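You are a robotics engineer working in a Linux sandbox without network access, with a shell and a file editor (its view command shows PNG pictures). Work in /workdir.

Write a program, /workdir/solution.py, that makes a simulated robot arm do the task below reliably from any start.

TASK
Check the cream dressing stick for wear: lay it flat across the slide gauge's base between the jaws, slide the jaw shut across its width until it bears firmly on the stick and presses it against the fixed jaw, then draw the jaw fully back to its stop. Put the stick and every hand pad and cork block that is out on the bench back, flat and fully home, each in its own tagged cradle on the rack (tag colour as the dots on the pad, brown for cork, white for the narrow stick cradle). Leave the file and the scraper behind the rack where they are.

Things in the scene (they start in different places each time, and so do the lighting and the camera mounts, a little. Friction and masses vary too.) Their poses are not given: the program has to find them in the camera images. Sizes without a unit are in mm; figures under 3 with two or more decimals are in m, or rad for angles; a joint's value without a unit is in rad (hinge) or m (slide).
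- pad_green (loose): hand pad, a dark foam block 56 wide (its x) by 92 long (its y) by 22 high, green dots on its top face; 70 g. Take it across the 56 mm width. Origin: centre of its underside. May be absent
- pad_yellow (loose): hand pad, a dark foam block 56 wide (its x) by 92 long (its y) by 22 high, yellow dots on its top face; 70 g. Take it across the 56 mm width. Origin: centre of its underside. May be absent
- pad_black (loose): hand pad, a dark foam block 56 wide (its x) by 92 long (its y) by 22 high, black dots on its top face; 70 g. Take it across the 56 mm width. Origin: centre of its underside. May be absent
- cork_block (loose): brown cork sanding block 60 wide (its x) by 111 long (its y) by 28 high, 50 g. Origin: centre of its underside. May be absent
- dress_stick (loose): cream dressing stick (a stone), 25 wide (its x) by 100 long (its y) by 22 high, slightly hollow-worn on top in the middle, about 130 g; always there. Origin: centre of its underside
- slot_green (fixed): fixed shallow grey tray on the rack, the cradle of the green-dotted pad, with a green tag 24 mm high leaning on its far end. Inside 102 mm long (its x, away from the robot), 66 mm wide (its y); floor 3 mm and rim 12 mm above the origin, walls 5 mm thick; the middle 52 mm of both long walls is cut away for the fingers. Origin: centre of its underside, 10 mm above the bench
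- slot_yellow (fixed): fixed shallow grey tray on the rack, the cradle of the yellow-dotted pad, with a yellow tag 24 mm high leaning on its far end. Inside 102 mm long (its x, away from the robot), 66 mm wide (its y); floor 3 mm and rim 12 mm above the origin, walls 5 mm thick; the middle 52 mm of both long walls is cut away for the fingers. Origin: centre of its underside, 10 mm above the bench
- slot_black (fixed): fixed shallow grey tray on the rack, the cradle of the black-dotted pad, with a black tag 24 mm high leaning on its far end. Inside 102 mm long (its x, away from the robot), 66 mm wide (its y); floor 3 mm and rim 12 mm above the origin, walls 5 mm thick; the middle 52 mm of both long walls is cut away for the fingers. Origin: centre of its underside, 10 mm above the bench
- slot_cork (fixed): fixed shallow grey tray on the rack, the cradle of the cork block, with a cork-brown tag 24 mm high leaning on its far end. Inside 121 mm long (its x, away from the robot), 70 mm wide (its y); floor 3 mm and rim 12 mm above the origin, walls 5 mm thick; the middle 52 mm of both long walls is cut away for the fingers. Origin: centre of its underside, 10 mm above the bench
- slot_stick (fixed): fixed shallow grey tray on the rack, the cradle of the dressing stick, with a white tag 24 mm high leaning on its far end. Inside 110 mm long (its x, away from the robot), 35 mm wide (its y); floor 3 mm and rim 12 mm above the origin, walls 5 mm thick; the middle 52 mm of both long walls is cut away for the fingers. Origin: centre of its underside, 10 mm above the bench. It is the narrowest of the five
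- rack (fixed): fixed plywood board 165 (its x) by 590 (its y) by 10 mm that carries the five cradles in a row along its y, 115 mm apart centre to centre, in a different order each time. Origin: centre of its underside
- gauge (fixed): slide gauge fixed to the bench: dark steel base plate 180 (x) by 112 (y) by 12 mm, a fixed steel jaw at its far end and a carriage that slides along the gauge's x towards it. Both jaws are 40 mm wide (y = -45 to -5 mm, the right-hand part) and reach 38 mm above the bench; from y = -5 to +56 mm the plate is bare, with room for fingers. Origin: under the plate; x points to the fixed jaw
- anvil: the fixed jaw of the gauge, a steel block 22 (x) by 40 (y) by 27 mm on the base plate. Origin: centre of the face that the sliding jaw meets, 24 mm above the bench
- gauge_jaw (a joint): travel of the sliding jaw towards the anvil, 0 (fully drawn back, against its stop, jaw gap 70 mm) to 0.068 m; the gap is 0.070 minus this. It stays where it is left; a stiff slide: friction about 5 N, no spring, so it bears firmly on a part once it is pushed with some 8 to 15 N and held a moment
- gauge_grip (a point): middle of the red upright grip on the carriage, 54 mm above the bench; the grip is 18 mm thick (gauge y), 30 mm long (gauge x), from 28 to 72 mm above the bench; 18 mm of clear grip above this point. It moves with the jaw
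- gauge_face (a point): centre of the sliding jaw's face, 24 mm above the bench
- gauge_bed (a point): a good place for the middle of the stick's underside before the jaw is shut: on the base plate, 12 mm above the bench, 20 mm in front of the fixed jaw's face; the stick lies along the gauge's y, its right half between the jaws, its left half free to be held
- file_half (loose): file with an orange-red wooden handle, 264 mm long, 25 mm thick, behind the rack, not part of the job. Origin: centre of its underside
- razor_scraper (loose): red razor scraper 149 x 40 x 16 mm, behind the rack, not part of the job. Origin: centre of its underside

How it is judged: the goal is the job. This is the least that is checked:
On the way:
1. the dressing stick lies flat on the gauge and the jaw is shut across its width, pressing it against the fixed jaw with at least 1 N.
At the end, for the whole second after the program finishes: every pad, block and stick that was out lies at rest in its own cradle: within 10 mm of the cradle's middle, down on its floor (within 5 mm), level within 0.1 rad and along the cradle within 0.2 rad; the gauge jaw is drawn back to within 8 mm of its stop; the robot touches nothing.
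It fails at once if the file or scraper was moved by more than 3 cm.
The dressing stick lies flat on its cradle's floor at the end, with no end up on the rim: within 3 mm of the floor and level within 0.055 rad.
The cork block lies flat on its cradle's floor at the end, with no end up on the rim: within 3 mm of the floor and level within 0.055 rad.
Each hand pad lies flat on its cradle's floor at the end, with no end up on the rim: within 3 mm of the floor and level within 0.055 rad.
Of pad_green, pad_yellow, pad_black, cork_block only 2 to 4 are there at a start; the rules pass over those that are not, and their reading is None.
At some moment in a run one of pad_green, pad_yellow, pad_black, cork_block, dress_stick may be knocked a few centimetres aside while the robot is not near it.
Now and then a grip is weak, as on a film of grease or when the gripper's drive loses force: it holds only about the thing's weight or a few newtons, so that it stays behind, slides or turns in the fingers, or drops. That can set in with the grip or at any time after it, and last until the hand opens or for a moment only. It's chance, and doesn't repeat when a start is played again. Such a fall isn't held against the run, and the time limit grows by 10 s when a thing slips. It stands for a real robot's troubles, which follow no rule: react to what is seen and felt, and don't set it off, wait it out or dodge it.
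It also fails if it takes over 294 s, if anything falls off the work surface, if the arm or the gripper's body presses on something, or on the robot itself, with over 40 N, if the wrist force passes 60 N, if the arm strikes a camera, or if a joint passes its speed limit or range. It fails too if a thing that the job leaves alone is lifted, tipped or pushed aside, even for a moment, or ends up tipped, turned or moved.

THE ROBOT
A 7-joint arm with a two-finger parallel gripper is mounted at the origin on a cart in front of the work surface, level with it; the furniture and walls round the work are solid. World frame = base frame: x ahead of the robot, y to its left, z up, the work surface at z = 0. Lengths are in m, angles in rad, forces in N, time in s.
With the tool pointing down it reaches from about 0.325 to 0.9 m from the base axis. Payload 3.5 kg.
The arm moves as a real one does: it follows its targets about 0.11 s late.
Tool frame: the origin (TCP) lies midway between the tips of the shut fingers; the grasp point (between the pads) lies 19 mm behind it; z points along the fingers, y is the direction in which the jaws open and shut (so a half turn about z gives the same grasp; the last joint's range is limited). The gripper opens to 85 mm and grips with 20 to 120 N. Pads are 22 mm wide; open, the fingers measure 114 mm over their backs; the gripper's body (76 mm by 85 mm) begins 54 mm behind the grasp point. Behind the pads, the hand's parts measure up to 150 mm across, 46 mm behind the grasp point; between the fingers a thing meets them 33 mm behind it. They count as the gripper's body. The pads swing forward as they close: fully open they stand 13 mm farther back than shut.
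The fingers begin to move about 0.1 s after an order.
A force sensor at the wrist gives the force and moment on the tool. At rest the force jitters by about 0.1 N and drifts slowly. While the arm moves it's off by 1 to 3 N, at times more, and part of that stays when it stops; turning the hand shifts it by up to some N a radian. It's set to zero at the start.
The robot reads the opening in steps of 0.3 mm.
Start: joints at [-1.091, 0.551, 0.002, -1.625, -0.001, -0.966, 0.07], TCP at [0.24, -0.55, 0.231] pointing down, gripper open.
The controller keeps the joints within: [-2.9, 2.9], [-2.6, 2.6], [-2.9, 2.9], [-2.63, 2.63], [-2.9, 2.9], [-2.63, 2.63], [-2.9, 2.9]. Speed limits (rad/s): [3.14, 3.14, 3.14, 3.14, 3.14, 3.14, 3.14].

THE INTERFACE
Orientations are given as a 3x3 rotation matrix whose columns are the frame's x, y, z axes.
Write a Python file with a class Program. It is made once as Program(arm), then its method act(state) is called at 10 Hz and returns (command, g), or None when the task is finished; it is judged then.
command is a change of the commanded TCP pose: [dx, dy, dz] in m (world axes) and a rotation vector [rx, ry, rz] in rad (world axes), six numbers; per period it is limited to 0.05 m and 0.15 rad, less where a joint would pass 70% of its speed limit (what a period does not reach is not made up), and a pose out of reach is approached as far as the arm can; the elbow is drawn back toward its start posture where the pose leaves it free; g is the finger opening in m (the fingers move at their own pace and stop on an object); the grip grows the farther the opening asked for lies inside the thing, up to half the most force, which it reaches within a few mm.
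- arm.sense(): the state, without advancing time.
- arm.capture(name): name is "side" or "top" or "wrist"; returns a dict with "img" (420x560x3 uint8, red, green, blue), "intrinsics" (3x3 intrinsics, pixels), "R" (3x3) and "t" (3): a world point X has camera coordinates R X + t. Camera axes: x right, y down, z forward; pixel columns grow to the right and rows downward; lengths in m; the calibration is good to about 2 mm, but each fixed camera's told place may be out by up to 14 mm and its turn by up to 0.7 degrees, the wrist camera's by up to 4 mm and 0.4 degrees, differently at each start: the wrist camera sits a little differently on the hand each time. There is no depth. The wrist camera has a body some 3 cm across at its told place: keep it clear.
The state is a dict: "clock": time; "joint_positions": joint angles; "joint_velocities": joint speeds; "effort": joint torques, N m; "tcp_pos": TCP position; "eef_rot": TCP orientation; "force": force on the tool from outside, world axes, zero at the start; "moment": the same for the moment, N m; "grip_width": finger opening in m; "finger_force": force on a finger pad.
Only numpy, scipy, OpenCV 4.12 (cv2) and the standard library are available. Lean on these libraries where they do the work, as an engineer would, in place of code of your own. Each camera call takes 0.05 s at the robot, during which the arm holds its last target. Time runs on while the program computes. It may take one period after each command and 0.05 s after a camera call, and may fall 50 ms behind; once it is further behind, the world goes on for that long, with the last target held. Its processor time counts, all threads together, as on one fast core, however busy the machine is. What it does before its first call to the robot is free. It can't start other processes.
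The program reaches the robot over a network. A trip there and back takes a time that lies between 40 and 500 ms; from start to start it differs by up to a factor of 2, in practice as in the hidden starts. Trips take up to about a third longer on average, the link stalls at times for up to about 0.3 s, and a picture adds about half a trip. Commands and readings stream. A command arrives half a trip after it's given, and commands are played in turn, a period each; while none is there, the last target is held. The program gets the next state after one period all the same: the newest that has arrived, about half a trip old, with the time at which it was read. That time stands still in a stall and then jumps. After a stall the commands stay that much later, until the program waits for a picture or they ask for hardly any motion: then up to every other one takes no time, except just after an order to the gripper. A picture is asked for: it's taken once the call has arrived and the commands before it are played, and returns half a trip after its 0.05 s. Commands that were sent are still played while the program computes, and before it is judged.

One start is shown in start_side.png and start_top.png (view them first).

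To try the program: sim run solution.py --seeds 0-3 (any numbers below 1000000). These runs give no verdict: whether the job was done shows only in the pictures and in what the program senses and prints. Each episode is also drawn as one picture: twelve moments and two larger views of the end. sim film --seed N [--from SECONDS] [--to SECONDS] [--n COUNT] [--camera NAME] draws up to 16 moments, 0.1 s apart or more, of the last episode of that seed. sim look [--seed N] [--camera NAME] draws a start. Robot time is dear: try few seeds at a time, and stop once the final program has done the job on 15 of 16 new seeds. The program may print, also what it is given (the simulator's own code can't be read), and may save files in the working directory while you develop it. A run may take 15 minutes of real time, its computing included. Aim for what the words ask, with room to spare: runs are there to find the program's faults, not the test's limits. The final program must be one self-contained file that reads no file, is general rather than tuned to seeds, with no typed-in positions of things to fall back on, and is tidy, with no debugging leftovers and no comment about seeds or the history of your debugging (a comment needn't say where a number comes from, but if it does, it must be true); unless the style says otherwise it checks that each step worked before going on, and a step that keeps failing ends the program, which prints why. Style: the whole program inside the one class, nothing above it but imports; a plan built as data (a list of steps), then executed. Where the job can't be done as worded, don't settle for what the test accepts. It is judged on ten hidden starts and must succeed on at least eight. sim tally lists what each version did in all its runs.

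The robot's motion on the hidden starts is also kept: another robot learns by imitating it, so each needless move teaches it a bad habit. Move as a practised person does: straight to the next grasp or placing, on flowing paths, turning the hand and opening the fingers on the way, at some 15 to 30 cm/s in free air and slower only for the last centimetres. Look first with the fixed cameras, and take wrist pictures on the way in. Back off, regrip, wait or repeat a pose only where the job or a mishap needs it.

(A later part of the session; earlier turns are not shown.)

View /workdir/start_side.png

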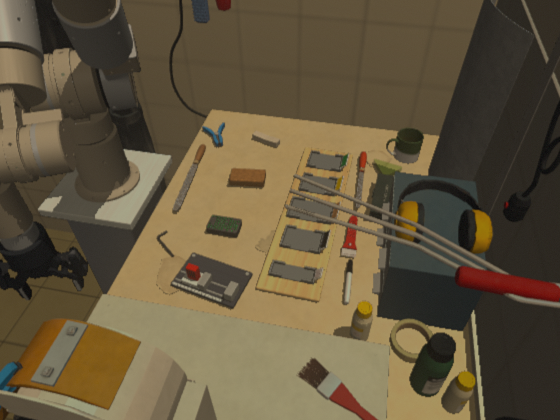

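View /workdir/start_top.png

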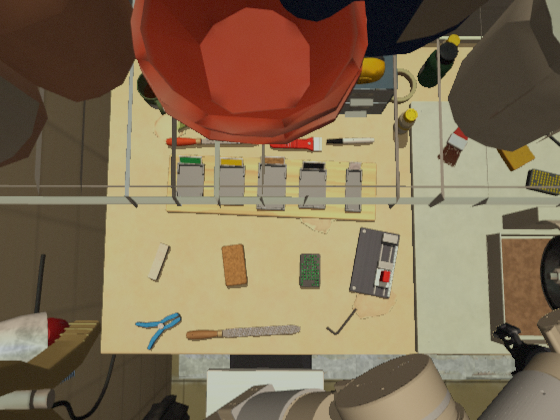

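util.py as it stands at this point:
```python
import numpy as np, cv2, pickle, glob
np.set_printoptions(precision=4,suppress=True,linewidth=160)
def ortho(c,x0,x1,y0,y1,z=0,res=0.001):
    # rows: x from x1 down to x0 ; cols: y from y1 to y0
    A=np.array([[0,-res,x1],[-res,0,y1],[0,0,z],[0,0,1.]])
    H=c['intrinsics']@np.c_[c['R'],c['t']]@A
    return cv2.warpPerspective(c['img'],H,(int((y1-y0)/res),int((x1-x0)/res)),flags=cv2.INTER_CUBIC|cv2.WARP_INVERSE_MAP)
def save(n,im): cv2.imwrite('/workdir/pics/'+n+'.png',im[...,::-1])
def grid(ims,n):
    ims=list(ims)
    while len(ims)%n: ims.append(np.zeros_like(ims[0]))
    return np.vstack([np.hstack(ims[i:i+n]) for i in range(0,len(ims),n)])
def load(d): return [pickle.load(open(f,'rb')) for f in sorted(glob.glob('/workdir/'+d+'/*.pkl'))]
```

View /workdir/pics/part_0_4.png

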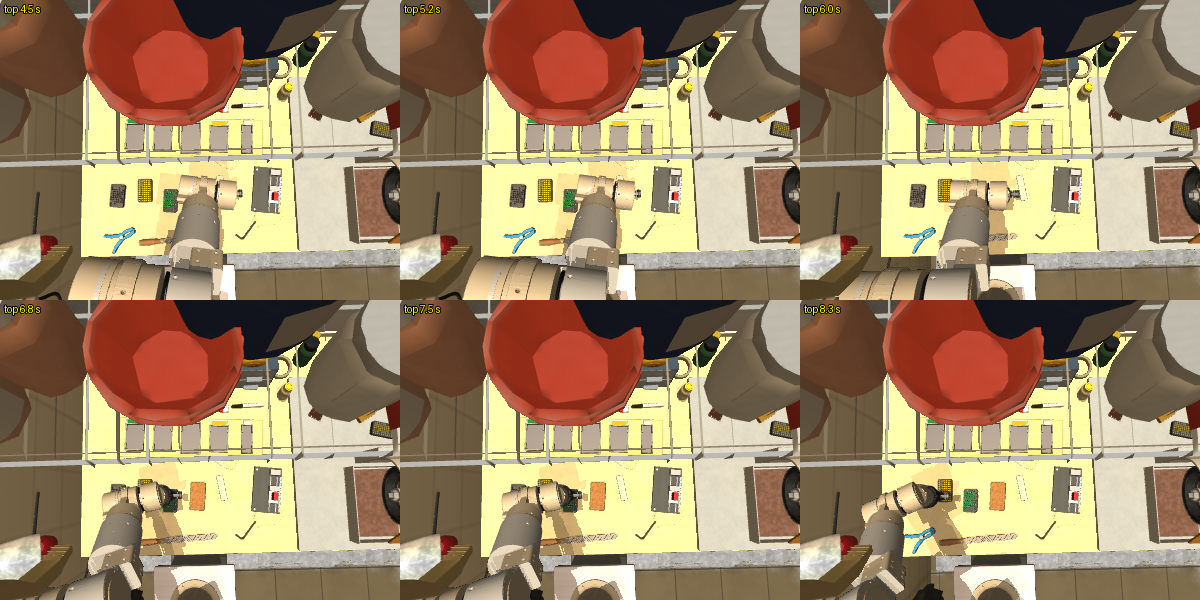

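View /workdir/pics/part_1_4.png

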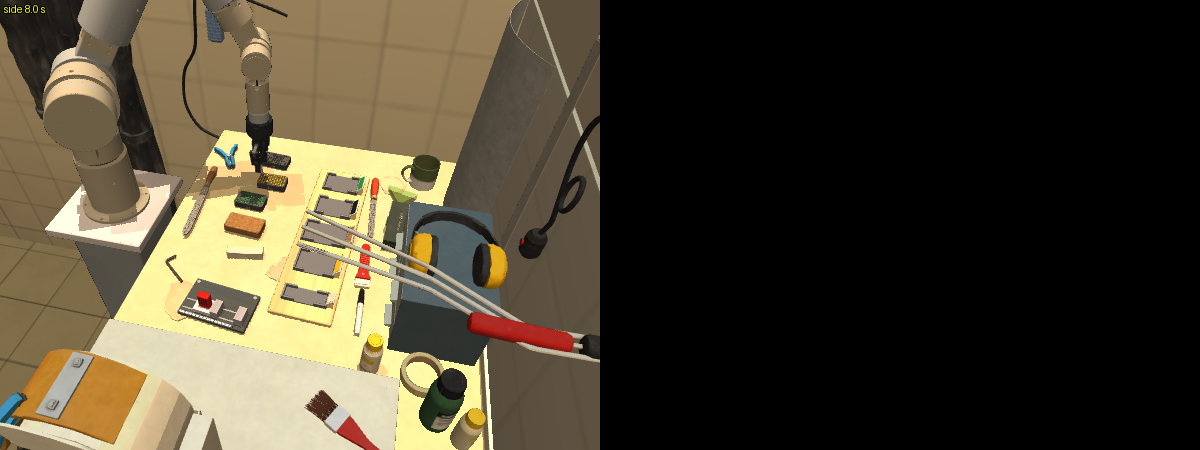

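```bash
cd /workdir; cat > probe1.py <<'E'
import numpy as np, pickle, time, os
from scipy.spatial.transform import Rotation as Ro
class Program:
    def __init__(s, arm): s.arm=arm; s.gen=None; s.log=[]; s.pics=[]; s.g=.085; s.f='/workdir/d1/%d.pkl'%time.time_ns()
    def act(s, st):
        s.st=st
        if s.gen is None: s.gen=s.run()
        return next(s.gen,None)
    def rot(s,y,rx=0,ry=0): return Ro.from_rotvec([rx,ry,0])*Ro.from_euler('z',y)*Ro.from_euler('x',np.pi)
    def go(s,q,T=None):
        p1=np.array(q[:3],float);R1=s.rot(*q[3:]);p0=s.p;R0=s.R
        rv=(R1*R0.inv()).as_rotvec()
        T=T or max(np.linalg.norm(p1-p0)/.18,np.linalg.norm(rv)/.8,.6)
        n=int(np.ceil(T*10));u0=0
        for i in range(1,n+1):
            u=(1-np.cos(np.pi*i/n))/2; s.p=p0+(p1-p0)*u; s.R=Ro.from_rotvec(rv*u)*R0
            s.log.append((s.st,s.p,s.R.as_matrix(),s.g))
            yield [*((p1-p0)*(u-u0)),*(rv*(u-u0))],s.g
            u0=u
    def pic(s,n='wrist'):
        c=s.arm.capture(n);c['st']=s.arm.sense();c['name']=n;s.pics.append(c)
    def run(s):
        s.p=s.st['tcp_pos'];s.R=Ro.from_matrix(s.st['eef_rot'])
        for n in('top','side','wrist'): s.pic(n)
        for q,g in s.PL:
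            s.g=g
            yield from s.go(q); s.pic()
            yield from s.go(q,.8); s.pic()
            s.pic('top'); s.pic('side')
            pickle.dump((s.log,s.pics),open(s.f,'wb'))
    PL=[((.43,-.3,.16,0),.085),((.43,-.1,.12,0),.075),((.43,.05,.10,0),.056),((.63,.1,.12,0),.025),((.63,-.1,.08,0),.0),((.48,-.29,.10,-1.57),.05),((.45,-.1,.12,-1.57),.085),((.45,-.1,.12,1.0),.085),((.45,-.1,.12,0,.5,0),.085),((.5,-.05,.4,0,1.5,0),.085),((.5,-.1,.5,0,1.9,0),.085),((.4,-.2,.5,0,1.9,0),.085)]
E
sim run probe1.py --seeds 5; cat > v1.py <<'E'
from util import *
D=load('d1')
L,P=D[-1]
from scipy.spatial.transform import Rotation as Ro
for st,p,R,g in L[::2]:
  E=st['eef_rot'];print('%.2f'%st['clock'],p.round(3),((st['tcp_pos']-p[:3])*1e3).round(1),Ro.from_matrix(E@R.T).as_rotvec().round(3),st['force'].round(1),round(st['grip_width'],4),st['joint_positions'].round(2))
W=[p for p in P if p['name']=='wrist'][2::2]
save('w0',grid([p['img'] for p in W],3))
E
python3 v1.py
```

View /workdir/pics/w0.png

```text
seed 5: ran (37.44 s, 0.12 s of it while the program computed)
  peaks (forces smoothed over 0.04 s; joint_speed as a share of its limit): {'wrist_N': 1.23, 'joint_speed': 0.32}
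seed 5 drawn, picture: /workdir/pics/film_20_5.png
1 run
0.00 [ 0.241 -0.545  0.229] [-1.4 -1.9  0.5] [ 0.     0.    -0.009] [0. 0. 0.] 0.0853 [-1.09  0.55  0.   -1.63  0.   -0.97  0.07]
0.68 [ 0.253 -0.53   0.225] [-12.7 -16.5   4.7] [ 0.     0.    -0.076] [ 0.1 -0.2 -0.1] 0.0851 [-1.09  0.55  0.   -1.63  0.   -0.97  0.07]
0.88 [ 0.274 -0.503  0.217] [-27.5 -37.3  11.1] [-0.004 -0.    -0.164] [ 0.2 -0.3 -0.2] 0.0851 [-1.08  0.54  0.01 -1.65 -0.01 -0.95  0.05]
1.08 [ 0.302 -0.466  0.207] [-37.7 -52.   15.8] [-0.004 -0.002 -0.232] [-1.3 -0.3  0.4] 0.0851 [-1.05  0.53  0.03 -1.7  -0.02 -0.92 -0.  ]
1.28 [ 0.335 -0.423  0.195] [-45.5 -62.5  19. ] [-0.004 -0.002 -0.28 ] [-0.8 -0.4 -0.1] 0.0851 [-1.    0.51  0.05 -1.76 -0.03 -0.88 -0.07]
1.48 [ 0.367 -0.381  0.183] [-46.7 -64.3  19.9] [-0.003 -0.004 -0.289] [-0.5 -0.7 -0.4] 0.0851 [-0.93  0.49  0.08 -1.83 -0.05 -0.83 -0.15]
1.68 [ 0.396 -0.344  0.172] [-42.4 -58.7  18.6] [-0.003 -0.005 -0.263] [-0.5 -0.1 -0.2] 0.0851 [-0.86  0.48  0.12 -1.89 -0.08 -0.78 -0.23]
1.88 [ 0.417 -0.317  0.165] [-32.9 -46.3  15.3] [-0.002 -0.006 -0.206] [-1.2 -0.5 -0.2] 0.0851 [-0.79  0.47  0.15 -1.93 -0.1  -0.74 -0.3 ]
2.08 [ 0.429 -0.302  0.161] [-19.2 -28.6  10.9] [-0.002 -0.007 -0.123] [ 0.2 -0.4  0.7] 0.0851 [-0.73  0.48  0.17 -1.95 -0.12 -0.71 -0.35]
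2.28 [ 0.43 -0.3   0.16] [ -5.1 -10.2   4.5] [-0.001 -0.006 -0.035] [-0.9 -1.1 -0.2] 0.0851 [-0.68  0.49  0.18 -1.96 -0.13 -0.7  -0.39]
2.67 [ 0.43 -0.3   0.16] [-0.2 -3.6  2. ] [-0.002 -0.005 -0.001] [-0.9 -1.6  0. ] 0.0851 [-0.66  0.49  0.17 -1.96 -0.12 -0.69 -0.42]
2.87 [ 0.43 -0.3   0.16] [ 0.2 -3.6  2. ] [-0.002 -0.006 -0.001] [-1.1 -1.5 -0. ] 0.0851 [-0.65  0.5   0.15 -1.95 -0.11 -0.69 -0.43]
3.07 [ 0.43 -0.3   0.16] [ 0.5 -3.3  2. ] [-0.002 -0.006 -0.001] [-0.9 -1.5 -0.1] 0.0851 [-0.63  0.5   0.13 -1.95 -0.1  -0.69 -0.44]
3.27 [ 0.43  -0.297  0.159] [ 0.4 -6.6  2.6] [-0.002 -0.006 -0.001] [-1.  -1.4 -0.1] 0.0851 [-0.62  0.5   0.12 -1.94 -0.09 -0.7  -0.45]
4.02 [ 0.43  -0.271  0.154] [  0.2 -32.1   7.8] [-0.001 -0.005 -0.001] [-0.8 -2.  -0.2] 0.0843 [-0.61  0.51  0.11 -1.94 -0.08 -0.7  -0.46]
4.22 [ 0.43  -0.226  0.145] [  0.2 -62.1  13.1] [-0.001 -0.005 -0.003] [-0.3 -2.3  0.3] 0.075 [-0.57  0.51  0.09 -1.96 -0.07 -0.68 -0.44]
4.42 [ 0.43  -0.174  0.135] [  0.6 -76.2  16.4] [-0.001 -0.005 -0.001] [-0.3 -1.6  0.3] 0.075 [-0.49  0.5   0.07 -2.01 -0.05 -0.63 -0.39]
4.62 [ 0.43  -0.129  0.126] [  0.9 -71.   15.8] [-0.001 -0.006  0.   ] [-0.5 -0.8 -0.2] 0.075 [-0.38  0.49  0.04 -2.06 -0.03 -0.58 -0.31]
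4.82 [ 0.43  -0.103  0.121] [  1.2 -47.4  11.8] [-0.001 -0.007  0.002] [-1.3 -0.6 -1.2] 0.075 [-0.26  0.49  0.02 -2.11 -0.02 -0.53 -0.23]
5.02 [ 0.43 -0.1   0.12] [  1.1 -14.9   5.4] [-0.001 -0.007  0.004] [-0.9 -0.1 -0.8] 0.075 [-0.17  0.5  -0.   -2.14  0.   -0.5  -0.17]
5.40 [ 0.43 -0.1   0.12] [ 0.6 -3.3  2.2] [-0.001 -0.006 -0.001] [-0.5 -1.2 -0.2] 0.075 [-0.13  0.51 -0.01 -2.14  0.01 -0.49 -0.15]
5.60 [ 0.43 -0.1   0.12] [-0.  -3.7  1.9] [-0.002 -0.006 -0.002] [-0.5 -1.7 -0.4] 0.075 [-0.13  0.51 -0.02 -2.14  0.02 -0.49 -0.16]
5.80 [ 0.43 -0.1   0.12] [ 0.3 -3.4  1.9] [-0.001 -0.006 -0.001] [-0.7 -1.7 -0.1] 0.075 [-0.12  0.51 -0.03 -2.14  0.03 -0.49 -0.17]
6.00 [ 0.43  -0.095  0.119] [ 0.3 -7.7  2.6] [-0.001 -0.006 -0.001] [-0.7 -1.7 -0.1] 0.075 [-0.12  0.51 -0.04 -2.13  0.04 -0.49 -0.18]
6.73 [ 0.43  -0.062  0.115] [  0.2 -39.9   6.9] [-0.002 -0.005 -0.002] [-1.1 -2.4  0. ] 0.0735 [-0.11  0.51 -0.04 -2.13  0.04 -0.49 -0.18]
6.93 [ 0.43  -0.012  0.108] [  0.8 -70.   11.1] [-0.002 -0.006 -0.003] [-0.9 -2.1 -0.6] 0.056 [-0.05  0.52 -0.05 -2.14  0.05 -0.48 -0.14]
7.13 [0.43  0.032 0.102] [  1.  -68.9  11. ] [-0.001 -0.006 -0.001] [-1.5 -2.1  0.1] 0.056 [ 0.06  0.53 -0.07 -2.15  0.07 -0.46 -0.06]
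7.33 [0.43 0.05 0.1 ] [  0.3 -36.6   6.5] [-0.001 -0.005  0.003] [-1.4 -0.7  0.3] 0.056 [ 0.19  0.54 -0.08 -2.15  0.09 -0.44  0.03]
7.71 [0.43 0.05 0.1 ] [-0.  -3.4  1.9] [-0.002 -0.005 -0.   ] [-0.9 -2.  -0.1] 0.056 [ 0.27  0.56 -0.09 -2.15  0.11 -0.43  0.1 ]
7.91 [0.43 0.05 0.1 ] [ 0.3 -3.7  2.1] [-0.001 -0.006 -0.002] [-0.9 -1.6 -0.1] 0.056 [ 0.27  0.56 -0.09 -2.15  0.11 -0.43  0.1 ]
8.11 [0.43 0.05 0.1 ] [ 0.5 -3.7  2.1] [-0.001 -0.006 -0.002] [-0.8 -1.3 -0.1] 0.056 [ 0.27  0.56 -0.1  -2.14  0.11 -0.43  0.09]
8.31 [0.43 0.05 0.1 ] [ 0.6 -3.4  2. ] [-0.001 -0.007 -0.001] [-0.9 -1.4 -0.1] 0.056 [ 0.28  0.56 -0.1  -2.14  0.12 -0.43  0.09]
9.04 [0.443 0.053 0.101] [-13.1  -6.5   0.6] [-0.001 -0.006 -0.001] [-0.8 -1.4 -0.1] 0.056 [ 0.28  0.56 -0.1  -2.14  0.12 -0.44  0.09]
9.24 [0.48  0.062 0.105] [-44.7 -14.2  -2.3] [-0.001 -0.004 -0.002] [-2.1 -1.6  0.3] 0.0404 [ 0.28  0.57 -0.1  -2.13  0.12 -0.45  0.09]
9.44 [0.53  0.075 0.11 ] [-66.8 -20.2  -4.5] [-0.002 -0.005 -0.002] [-1.8 -1.2 -0.1] 0.0251 [ 0.28  0.59 -0.1  -2.06  0.11 -0.5   0.11]
9.64 [0.58  0.088 0.115] [-71.4 -20.9  -5.5] [-0.002 -0.005 -0.001] [-1.2 -1.8  0.1] 0.0251 [ 0.27  0.63 -0.09 -1.94  0.09 -0.58  0.13]
9.84 [0.617 0.097 0.119] [-57.  -17.1  -4.9] [-0.002 -0.004 -0.001] [-1.1 -1.7  0.3] 0.0251 [ 0.26  0.67 -0.06 -1.8   0.06 -0.67  0.16]
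10.04 [0.63 0.1  0.12] [-27.4  -9.7  -2.8] [-0.002 -0.004 -0.001] [-0.6 -1.4  0.7] 0.0251 [ 0.25  0.72 -0.04 -1.68  0.04 -0.74  0.19]
10.42 [0.63 0.1  0.12] [-1.  -3.4  0.6] [-0.002 -0.003 -0.001] [-0.7 -1.3 -0.1] 0.0251 [ 0.23  0.74 -0.02 -1.6   0.02 -0.79  0.2 ]
10.62 [0.63 0.1  0.12] [-0.3 -3.2  1.7] [-0.002 -0.005 -0.001] [-0.8 -1.3 -0.2] 0.0251 [ 0.23  0.74 -0.02 -1.6   0.02 -0.79  0.21]
10.82 [0.63 0.1  0.12] [ 0.3 -3.2  2.1] [-0.001 -0.006 -0.001] [-0.9 -1.3 -0.1] 0.0251 [ 0.23  0.74 -0.02 -1.6   0.01 -0.79  0.21]
11.02 [0.63 0.1  0.12] [ 0.4 -3.2  2.2] [-0.001 -0.006 -0.001] [-1.  -1.5  0. ] 0.0251 [ 0.23  0.74 -0.02 -1.6   0.01 -0.79  0.21]
11.74 [0.63  0.087 0.117] [ 0.3 10.2  4.7] [-0.001 -0.006 -0.001] [-0.8 -1.4 -0.1] 0.0251 [ 0.23  0.74 -0.01 -1.6   0.01 -0.79  0.21]
11.94 [0.63 0.05 0.11] [ 0.5 42.3 10.9] [-0.001 -0.006  0.002] [-0.5 -0.2  0. ] 0.0093 [ 0.22  0.74 -0.01 -1.61  0.01 -0.79  0.2 ]
12.14 [0.63 0.   0.1 ] [ 0.8 63.4 16.2] [-0.001 -0.007  0.   ] [-0.8 -0.2  1. ] 0.0 [ 0.17  0.74 -0.01 -1.62  0.   -0.77  0.16]
12.34 [ 0.63 -0.05  0.09] [ 0.6 67.1 16.8] [-0.002 -0.006 -0.002] [-1.3 -0.6  0.8] 0.0 [ 0.1   0.75 -0.   -1.64  0.   -0.75  0.09]
12.54 [ 0.63  -0.087  0.083] [ 0.4 51.7 13.8] [-0.002 -0.006 -0.003] [-0.6 -1.9 -0.5] 0.0 [ 0.01  0.76  0.   -1.64 -0.01 -0.73  0.02]
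12.74 [ 0.63 -0.1   0.08] [-1.2 21.   7.1] [-0.003 -0.004 -0.005] [-0.5 -1.5 -0.3] 0.0 [-0.06  0.78  0.01 -1.64 -0.01 -0.72 -0.04]
13.12 [ 0.63 -0.1   0.08] [ 0.3 -2.5  2.1] [-0.001 -0.006 -0.   ] [-0.9 -1.1 -0.3] 0.0 [-0.11  0.79  0.02 -1.63 -0.02 -0.72 -0.08]
13.32 [ 0.63 -0.1   0.08] [ 0.4 -2.4  2.1] [-0.001 -0.006  0.   ] [-0.6 -1.2 -0.2] 0.0 [-0.11  0.79  0.02 -1.63 -0.02 -0.72 -0.08]
13.52 [ 0.63 -0.1   0.08] [ 0.5 -2.5  2.1] [-0.001 -0.006  0.   ] [-0.9 -1.4 -0.1] 0.0 [-0.11  0.79  0.02 -1.63 -0.02 -0.72 -0.08]
13.72 [ 0.63 -0.1   0.08] [ 0.5 -2.5  2.1] [-0.001 -0.006  0.   ] [-0.8 -1.5 -0.3] 0.0 [-0.11  0.79  0.02 -1.63 -0.02 -0.72 -0.08]
14.46 [ 0.626 -0.105  0.08 ] [4.1 1.6 1.5] [-0.002 -0.006  0.038] [-0.8 -1.4 -0.1] 0.0 [-0.11  0.79  0.02 -1.63 -0.02 -0.72 -0.08]
14.66 [ 0.616 -0.118  0.082] [14.  12.9  0.3] [-0.003 -0.007  0.133] [-0.4 -1.   0.3] 0.0158 [-0.11  0.79  0.01 -1.63 -0.01 -0.72 -0.07]
14.86 [ 0.599 -0.139  0.084] [21.9 23.9 -1.3] [-0.003 -0.005  0.223] [-0.2 -1.3 -0. ] 0.0457 [-0.11  0.79 -0.01 -1.64  0.01 -0.71 -0.03]
15.06 [ 0.578 -0.166  0.087] [29.5 33.4 -2. ] [-0.004 -0.005  0.301] [-0.4  0.2 -0.2] 0.0499 [-0.12  0.78 -0.05 -1.65  0.05 -0.7   0.05]
15.26 [ 0.555 -0.195  0.09 ] [33.6 38.5 -2.4] [-0.005 -0.004  0.345] [-1.4 -0.4 -0.3] 0.0499 [-0.13  0.78 -0.1  -1.67  0.1  -0.69  0.16]
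15.46 [ 0.532 -0.224  0.093] [34.5 39.5 -2.4] [-0.006 -0.003  0.354] [-0.4 -0.1 -0. ] 0.0499 [-0.15  0.77 -0.15 -1.69  0.16 -0.69  0.29]
15.66 [ 0.511 -0.251  0.096] [32.1 36.3 -2. ] [-0.006 -0.002  0.329] [ 0.  -1.1 -0.2] 0.0499 [-0.18  0.77 -0.2  -1.7   0.21 -0.68  0.43]
15.86 [ 0.494 -0.272  0.098] [27.2 28.8 -0.8] [-0.008 -0.003  0.271] [ 0.7 -1.  -0.1] 0.0499 [-0.21  0.77 -0.24 -1.71  0.26 -0.68  0.56]
16.06 [ 0.484 -0.285  0.1  ] [19.2 18.5  0.6] [-0.008 -0.002  0.187] [ 0.4 -0.8  0.2] 0.0499 [-0.24  0.77 -0.27 -1.72  0.29 -0.69  0.68]
16.26 [ 0.48 -0.29  0.1 ] [9.1 5.8 1.8] [-0.008 -0.001  0.084] [ 0.9 -0.2  0.1] 0.0499 [-0.27  0.77 -0.29 -1.72  0.31 -0.69  0.77]
16.64 [ 0.48 -0.29  0.1 ] [ 0.4 -3.1  2.3] [-0.005  0.001 -0.001] [1.  0.3 0.3] 0.0499 [-0.29  0.77 -0.29 -1.73  0.3  -0.69  0.83]
16.84 [ 0.48 -0.29  0.1 ] [ 0.4 -2.8  1.8] [-0.005  0.002 -0.   ] [ 0.7 -0.   0.2] 0.0499 [-0.3   0.76 -0.28 -1.73  0.29 -0.69  0.84]
17.04 [ 0.48 -0.29  0.1 ] [ 0.3 -3.2  2.1] [-0.006  0.001 -0.001] [ 0.7 -0.1  0.2] 0.0499 [-0.31  0.76 -0.26 -1.74  0.27 -0.68  0.86]
17.24 [ 0.48 -0.29  0.1 ] [ 0.3 -3.2  2.1] [-0.006  0.001 -0.001] [ 0.8 -0.1  0. ] 0.0499 [-0.32  0.75 -0.25 -1.74  0.26 -0.68  0.87]
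17.98 [ 0.478 -0.275  0.102] [  2.7 -18.3   0.5] [-0.006  0.001 -0.001] [ 0.8  0.  -0.2] 0.0499 [-0.33  0.74 -0.23 -1.75  0.24 -0.67  0.89]
18.18 [ 0.471 -0.234  0.106] [  7.2 -53.7  -3.8] [-0.006  0.002 -0.004] [ 1.  -1.2  0.2] 0.0655 [-0.32  0.74 -0.22 -1.76  0.23 -0.67  0.91]
18.38 [ 0.463 -0.181  0.111] [ 11.6 -74.4  -5.5] [-0.006  0.001 -0.   ] [ 0.9 -0.8  0.4] 0.0851 [-0.27  0.71 -0.22 -1.81  0.23 -0.64  0.95]
18.58 [ 0.455 -0.133  0.117] [ 12.6 -75.3  -5.3] [-0.006  0.001  0.002] [ 1.9 -0.7 -0.7] 0.0851 [-0.18  0.67 -0.23 -1.88  0.24 -0.61  1.01]
18.78 [ 0.451 -0.104  0.12 ] [  9.2 -51.4  -2.4] [-0.005  0.     0.004] [ 1.2  0.4 -0.1] 0.0851 [-0.07  0.63 -0.24 -1.95  0.24 -0.59  1.1 ]
18.98 [ 0.45 -0.1   0.12] [  3.6 -15.6   1.6] [-0.004 -0.     0.007] [ 0.9  0.9 -0.3] 0.0851 [ 0.01  0.61 -0.24 -1.99  0.25 -0.57  1.17]
19.37 [ 0.45 -0.1   0.12] [ 0.6 -3.6  2.5] [-0.006  0.    -0.002] [1.2 0.2 0.2] 0.0851 [ 0.04  0.6  -0.24 -2.    0.24 -0.56  1.2 ]
19.57 [ 0.45 -0.1   0.12] [ 0.  -3.5  1.6] [-0.006  0.002 -0.001] [ 1.1 -0.2  0.2] 0.0851 [ 0.03  0.6  -0.23 -2.    0.24 -0.56  1.21]
19.77 [ 0.45 -0.1   0.12] [ 0.3 -3.4  1.9] [-0.006  0.002 -0.001] [ 1.2 -0.1  0.1] 0.0851 [ 0.03  0.6  -0.23 -2.01  0.23 -0.56  1.22]
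19.97 [ 0.45 -0.1   0.12] [ 0.3 -3.2  2. ] [-0.006  0.001 -0.007] [ 1.1 -0.2  0.3] 0.0851 [ 0.02  0.59 -0.22 -2.01  0.22 -0.56  1.23]
20.71 [ 0.45 -0.1   0.12] [ 0.3 -3.2  1.9] [-0.006  0.001 -0.051] [ 1.  -0.4 -0. ] 0.0851 [ 0.02  0.59 -0.21 -2.01  0.21 -0.56  1.23]
20.91 [ 0.45 -0.1   0.12] [ 0.3 -3.1  1.9] [-0.006  0.001 -0.113] [ 0.9 -0.4  0.2] 0.0851 [ 0.01  0.59 -0.2  -2.02  0.2  -0.55  1.22]
21.11 [ 0.45 -0.1   0.12] [ 0.3 -3.2  2. ] [-0.006  0.    -0.176] [1.  0.1 0.5] 0.0851 [-0.01  0.58 -0.17 -2.03  0.17 -0.55  1.17]
21.31 [ 0.45 -0.1   0.12] [ 0.3 -3.3  2.1] [-0.006 -0.001 -0.232] [1.2 0.4 0.2] 0.0851 [-0.03  0.57 -0.14 -2.04  0.14 -0.54  1.09]
21.51 [ 0.45 -0.1   0.12] [ 0.3 -3.4  2.1] [-0.006 -0.002 -0.279] [ 0.1 -0.1 -0.4] 0.0851 [-0.06  0.55 -0.1  -2.06  0.09 -0.53  0.98]
21.71 [ 0.45 -0.1   0.12] [ 0.3 -3.5  2.2] [-0.005 -0.003 -0.316] [-0.2 -0.2 -0.2] 0.0851 [-0.09  0.54 -0.05 -2.08  0.04 -0.53  0.84]
21.91 [ 0.45 -0.1   0.12] [ 0.3 -3.6  2.3] [-0.005 -0.004 -0.341] [-0.1 -0.2  0.2] 0.0851 [-0.13  0.52 -0.   -2.1  -0.01 -0.52  0.68]
22.11 [ 0.45 -0.1   0.12] [ 0.2 -3.6  2.3] [-0.004 -0.005 -0.355] [-0.1  0.  -0.3] 0.0851 [-0.17  0.51  0.05 -2.12 -0.06 -0.51  0.5 ]
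22.31 [ 0.45 -0.1   0.12] [ 0.3 -3.7  2.4] [-0.003 -0.006 -0.355] [-0.7 -0.8 -0.3] 0.0851 [-0.21  0.5   0.1  -2.14 -0.11 -0.51  0.31]
22.51 [ 0.45 -0.1   0.12] [ 0.3 -3.8  2.5] [-0.002 -0.007 -0.343] [-1.1 -1.9 -0. ] 0.0851 [-0.25  0.49  0.15 -2.16 -0.15 -0.5   0.11]
22.71 [ 0.45 -0.1   0.12] [ 0.2 -3.9  2.5] [-0.    -0.007 -0.318] [-0.8 -1.4 -0. ] 0.0851 [-0.29  0.48  0.2  -2.17 -0.19 -0.5  -0.09]
22.91 [ 0.45 -0.1   0.12] [ 0.2 -4.   2.5] [ 0.001 -0.007 -0.282] [-1.2 -1.9  0.1] 0.0851 [-0.32  0.47  0.24 -2.19 -0.22 -0.5  -0.27]
23.11 [ 0.45 -0.1   0.12] [ 0.3 -4.   2.6] [ 0.002 -0.007 -0.236] [-0.4 -2.4 -0.4] 0.0851 [-0.34  0.46  0.27 -2.2  -0.24 -0.5  -0.45]
23.31 [ 0.45 -0.1   0.12] [ 0.6 -4.   2.6] [ 0.002 -0.007 -0.181] [-1.4 -2.3 -0.4] 0.0851 [-0.36  0.46  0.28 -2.2  -0.26 -0.5  -0.6 ]
23.51 [ 0.45 -0.1   0.12] [ 0.8 -4.   2.6] [ 0.003 -0.007 -0.12 ] [-0.6 -2.3 -0.1] 0.0851 [-0.36  0.46  0.29 -2.21 -0.26 -0.5  -0.73]
23.71 [ 0.45 -0.1   0.12] [ 0.6 -3.8  2.6] [ 0.003 -0.007 -0.052] [-1.  -2.7 -0.5] 0.0851 [-0.36  0.46  0.29 -2.21 -0.26 -0.5  -0.82]
24.09 [ 0.45 -0.1   0.12] [ 0.5 -3.4  2.2] [ 0.004 -0.005 -0.001] [-0.3 -3.  -0.2] 0.0851 [-0.34  0.47  0.26 -2.19 -0.24 -0.5  -0.89]
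24.29 [ 0.45 -0.1   0.12] [ 0.3 -3.3  2.1] [ 0.004 -0.005 -0.001] [-0.3 -3.   0.1] 0.0851 [-0.33  0.47  0.25 -2.19 -0.22 -0.5  -0.91]
24.49 [ 0.45 -0.1   0.12] [ 0.3 -3.1  1.9] [ 0.004 -0.004 -0.   ] [-0.5 -2.9 -0. ] 0.0851 [-0.31  0.47  0.22 -2.18 -0.2  -0.5  -0.93]
24.69 [ 0.45 -0.1   0.12] [ 0.3 -3.1  1.9] [ 0.004 -0.004 -0.   ] [-0.4 -2.9 -0.1] 0.0851 [-0.29  0.48  0.2  -2.17 -0.18 -0.5  -0.95]
25.43 [ 0.45 -0.1   0.12] [ 0.3 -3.1  1.9] [-0.019 -0.017  0.048] [-0.2 -2.9 -0.2] 0.0851 [-0.27  0.48  0.17 -2.16 -0.15 -0.51 -0.98]
25.62 [ 0.45 -0.1   0.12] [-0.  -2.6  2.2] [-0.072 -0.046  0.162] [-0.6 -2.5  0.2] 0.0851 [-0.27  0.49  0.16 -2.15 -0.13 -0.52 -0.99]
25.82 [ 0.45 -0.1   0.12] [-0.2 -3.3  2.1] [-0.119 -0.07   0.256] [-0.4 -2.6  0.1] 0.0851 [-0.3   0.5   0.17 -2.11 -0.04 -0.57 -0.99]
26.02 [ 0.45 -0.1   0.12] [ 0.  -3.5  1.8] [-0.141 -0.082  0.3  ] [-0.5 -2.8  0.4] 0.0851 [-0.37  0.52  0.18 -2.05  0.07 -0.66 -0.97]
26.23 [ 0.45 -0.1   0.12] [ 0.1 -3.9  1.4] [-0.135 -0.078  0.284] [-0.5 -2.7  0.1] 0.0851 [-0.44  0.55  0.18 -1.99  0.2  -0.74 -0.92]
26.43 [ 0.45 -0.1   0.12] [ 0.5 -3.1  1.1] [-0.105 -0.062  0.22 ] [-0.1 -3.  -1. ] 0.0851 [-0.5   0.59  0.18 -1.95  0.31 -0.81 -0.87]
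26.62 [ 0.45 -0.1   0.12] [ 0.3 -3.6  0.8] [-0.051 -0.032  0.103] [-0.7 -2.9 -0.9] 0.0851 [-0.56  0.61  0.18 -1.93  0.4  -0.85 -0.82]
27.01 [ 0.45 -0.1   0.12] [ 0.4 -2.9  1.7] [-0.002 -0.005 -0.002] [-0.6 -2.7 -0.4] 0.0851 [-0.59  0.62  0.17 -1.92  0.46 -0.87 -0.78]
27.21 [ 0.45 -0.1   0.12] [ 0.3 -2.8  1.8] [-0.001 -0.004 -0.003] [-0.7 -2.7 -0.4] 0.0851 [-0.59  0.62  0.17 -1.92  0.46 -0.87 -0.78]
27.41 [ 0.45 -0.1   0.12] [ 0.3 -3.2  1.9] [-0.001 -0.005 -0.004] [-0.8 -3.  -0.3] 0.0851 [-0.59  0.62  0.17 -1.92  0.46 -0.87 -0.78]
27.61 [ 0.45 -0.1   0.12] [ 0.2 -3.5  2. ] [-0.001 -0.005 -0.004] [-0.8 -2.9 -0.5] 0.0851 [-0.59  0.62  0.17 -1.92  0.46 -0.87 -0.78]
28.34 [ 0.452 -0.098  0.129] [-1.3 -4.9 -7.4] [-0.035 -0.005 -0.004] [-0.8 -3.  -0.5] 0.0851 [-0.59  0.62  0.17 -1.92  0.46 -0.88 -0.79]
28.54 [ 0.457 -0.093  0.157] [ -6.3  -8.2 -30.6] [-0.116 -0.002 -0.002] [-1.1 -2.5 -0.8] 0.0851 [-0.6   0.62  0.18 -1.92  0.47 -0.9  -0.79]
28.74 [ 0.464 -0.086  0.198] [ -9.8 -12.  -51.8] [-0.192 -0.002 -0.003] [-2.2 -3.1 -1.2] 0.0851 [-0.64  0.62  0.2  -1.88  0.49 -0.98 -0.8 ]
28.94 [ 0.473 -0.077  0.247] [-12.1 -15.1 -65.7] [-0.243 -0.002 -0.005] [-1.2 -4.1 -1.4] 0.0851 [-0.71  0.62  0.24 -1.83  0.53 -1.13 -0.82]
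29.14 [ 0.482 -0.068  0.298] [-12.7 -16.4 -70.6] [-0.262 -0.001 -0.007] [-1.4 -4.5 -1.7] 0.0851 [-0.78  0.63  0.29 -1.76  0.6  -1.31 -0.82]
29.34 [ 0.49  -0.06   0.344] [-11.8 -15.8 -66.2] [-0.245 -0.    -0.008] [-1.2 -4.3 -1.3] 0.0851 [-0.85  0.65  0.34 -1.69  0.67 -1.48 -0.8 ]
29.54 [ 0.496 -0.054  0.379] [ -9.6 -13.7 -54.3] [-0.201  0.001 -0.008] [-0.  -4.9 -2.7] 0.0851 [-0.89  0.67  0.39 -1.65  0.76 -1.61 -0.77]
29.74 [ 0.5   -0.05   0.398] [ -5.8 -10.  -32.9] [-0.124  0.001 -0.008] [-1.4 -4.1 -3. ] 0.0851 [-0.93  0.69  0.44 -1.63  0.84 -1.71 -0.73]
29.94 [ 0.5  -0.05  0.4 ] [-1.6 -5.6 -8.8] [-0.038  0.001 -0.007] [-0.8 -4.8 -2.3] 0.0851 [-0.95  0.71  0.47 -1.62  0.9  -1.76 -0.71]
30.32 [ 0.5  -0.05  0.4 ] [ 0.2 -3.2  1.9] [-0.002  0.    -0.005] [-0.9 -4.6 -3. ] 0.0851 [-0.95  0.71  0.49 -1.62  0.92 -1.78 -0.69]
30.52 [ 0.5  -0.05  0.4 ] [ 0.6 -3.2  2.5] [-0.    -0.001 -0.006] [-0.7 -4.5 -2.9] 0.0851 [-0.96  0.71  0.49 -1.62  0.92 -1.77 -0.69]
30.72 [ 0.5  -0.05  0.4 ] [ 0.4 -3.2  2.1] [-0.001  0.    -0.006] [-0.7 -4.5 -2.7] 0.0851 [-0.96  0.71  0.5  -1.62  0.92 -1.77 -0.69]
30.92 [ 0.5   -0.052  0.405] [ 0.3 -0.7 -3. ] [-0.021  0.    -0.006] [-0.8 -4.5 -2.9] 0.0851 [-0.97  0.71  0.51 -1.62  0.92 -1.77 -0.69]
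31.73 [ 0.5   -0.069  0.439] [ -0.   16.2 -36.1] [-0.155  0.001 -0.005] [-0.6 -4.5 -3.7] 0.0851 [-0.97  0.71  0.51 -1.62  0.91 -1.77 -0.68]
31.93 [ 0.5   -0.091  0.481] [  0.1  27.7 -56.8] [-0.24   0.002 -0.004] [-0.3 -4.1 -3.5] 0.0851 [-1.    0.73  0.54 -1.61  0.96 -1.82 -0.66]
32.12 [ 0.5 -0.1  0.5] [  0.5  15.4 -36.1] [-0.152  0.004 -0.007] [-0.9 -5.  -4.1] 0.0851 [-1.05  0.77  0.58 -1.58  1.05 -1.92 -0.6 ]
32.51 [ 0.5 -0.1  0.5] [ 0.3 -3.5  1.4] [-0.003  0.002 -0.006] [-0.8 -4.6 -3.7] 0.0851 [-1.1   0.8   0.63 -1.58  1.15 -1.98 -0.55]
32.71 [ 0.5 -0.1  0.5] [ 0.4 -2.8  2.5] [-0.     0.002 -0.004] [-0.8 -4.4 -4.1] 0.0851 [-1.1   0.8   0.64 -1.58  1.15 -1.98 -0.54]
32.91 [ 0.5 -0.1  0.5] [ 0.3 -3.   2.5] [-0.002  0.002 -0.005] [-0.7 -4.7 -4.2] 0.0851 [-1.11  0.8   0.65 -1.58  1.14 -1.97 -0.54]
33.11 [ 0.5 -0.1  0.5] [ 0.2 -3.2  2.2] [-0.002  0.002 -0.005] [-0.8 -4.6 -4.2] 0.0851 [-1.11  0.8   0.66 -1.58  1.14 -1.97 -0.54]
33.88 [ 0.485 -0.115  0.5  ] [15.  11.4  2. ] [-0.001  0.003 -0.005] [-0.7 -4.7 -4.2] 0.0851 [-1.12  0.8   0.67 -1.59  1.13 -1.96 -0.53]
34.08 [ 0.45 -0.15  0.5 ] [44.2 41.6  1.9] [-0.001  0.002 -0.003] [-0.2 -3.5 -3.7] 0.0851 [-1.14  0.8   0.68 -1.59  1.13 -1.97 -0.53]
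34.28 [ 0.415 -0.185  0.5  ] [51.1 47.6  2.1] [-0.001  0.002 -0.004] [-0.  -3.7 -3.9] 0.0851 [-1.2   0.79  0.68 -1.6   1.1  -2.02 -0.53]
34.48 [ 0.4 -0.2  0.5] [28.  24.3  1.9] [-0.001  0.003 -0.007] [-1.1 -4.4 -3.7] 0.0851 [-1.27  0.79  0.67 -1.59  1.06 -2.08 -0.53]
34.88 [ 0.4 -0.2  0.5] [ 0.5 -2.9  1.9] [-0.001  0.003 -0.006] [-0.6 -4.4 -3.8] 0.0851 [-1.33  0.8   0.67 -1.58  1.03 -2.13 -0.52]
35.08 [ 0.4 -0.2  0.5] [ 0.4 -2.5  2.3] [-0.001  0.002 -0.002] [-1.  -4.4 -3.9] 0.0851 [-1.33  0.8   0.67 -1.58  1.03 -2.13 -0.52]
35.27 [ 0.4 -0.2  0.5] [ 0.4 -3.   2.1] [-0.002  0.002 -0.004] [-0.9 -4.6 -4.1] 0.0851 [-1.33  0.8   0.68 -1.58  1.02 -2.13 -0.51]
35.48 [ 0.4 -0.2  0.5] [ 0.3 -3.2  2. ] [-0.001  0.002 -0.005] [-0.8 -4.5 -4. ] 0.0851 [-1.34  0.8   0.69 -1.59  1.02 -2.12 -0.51]
```

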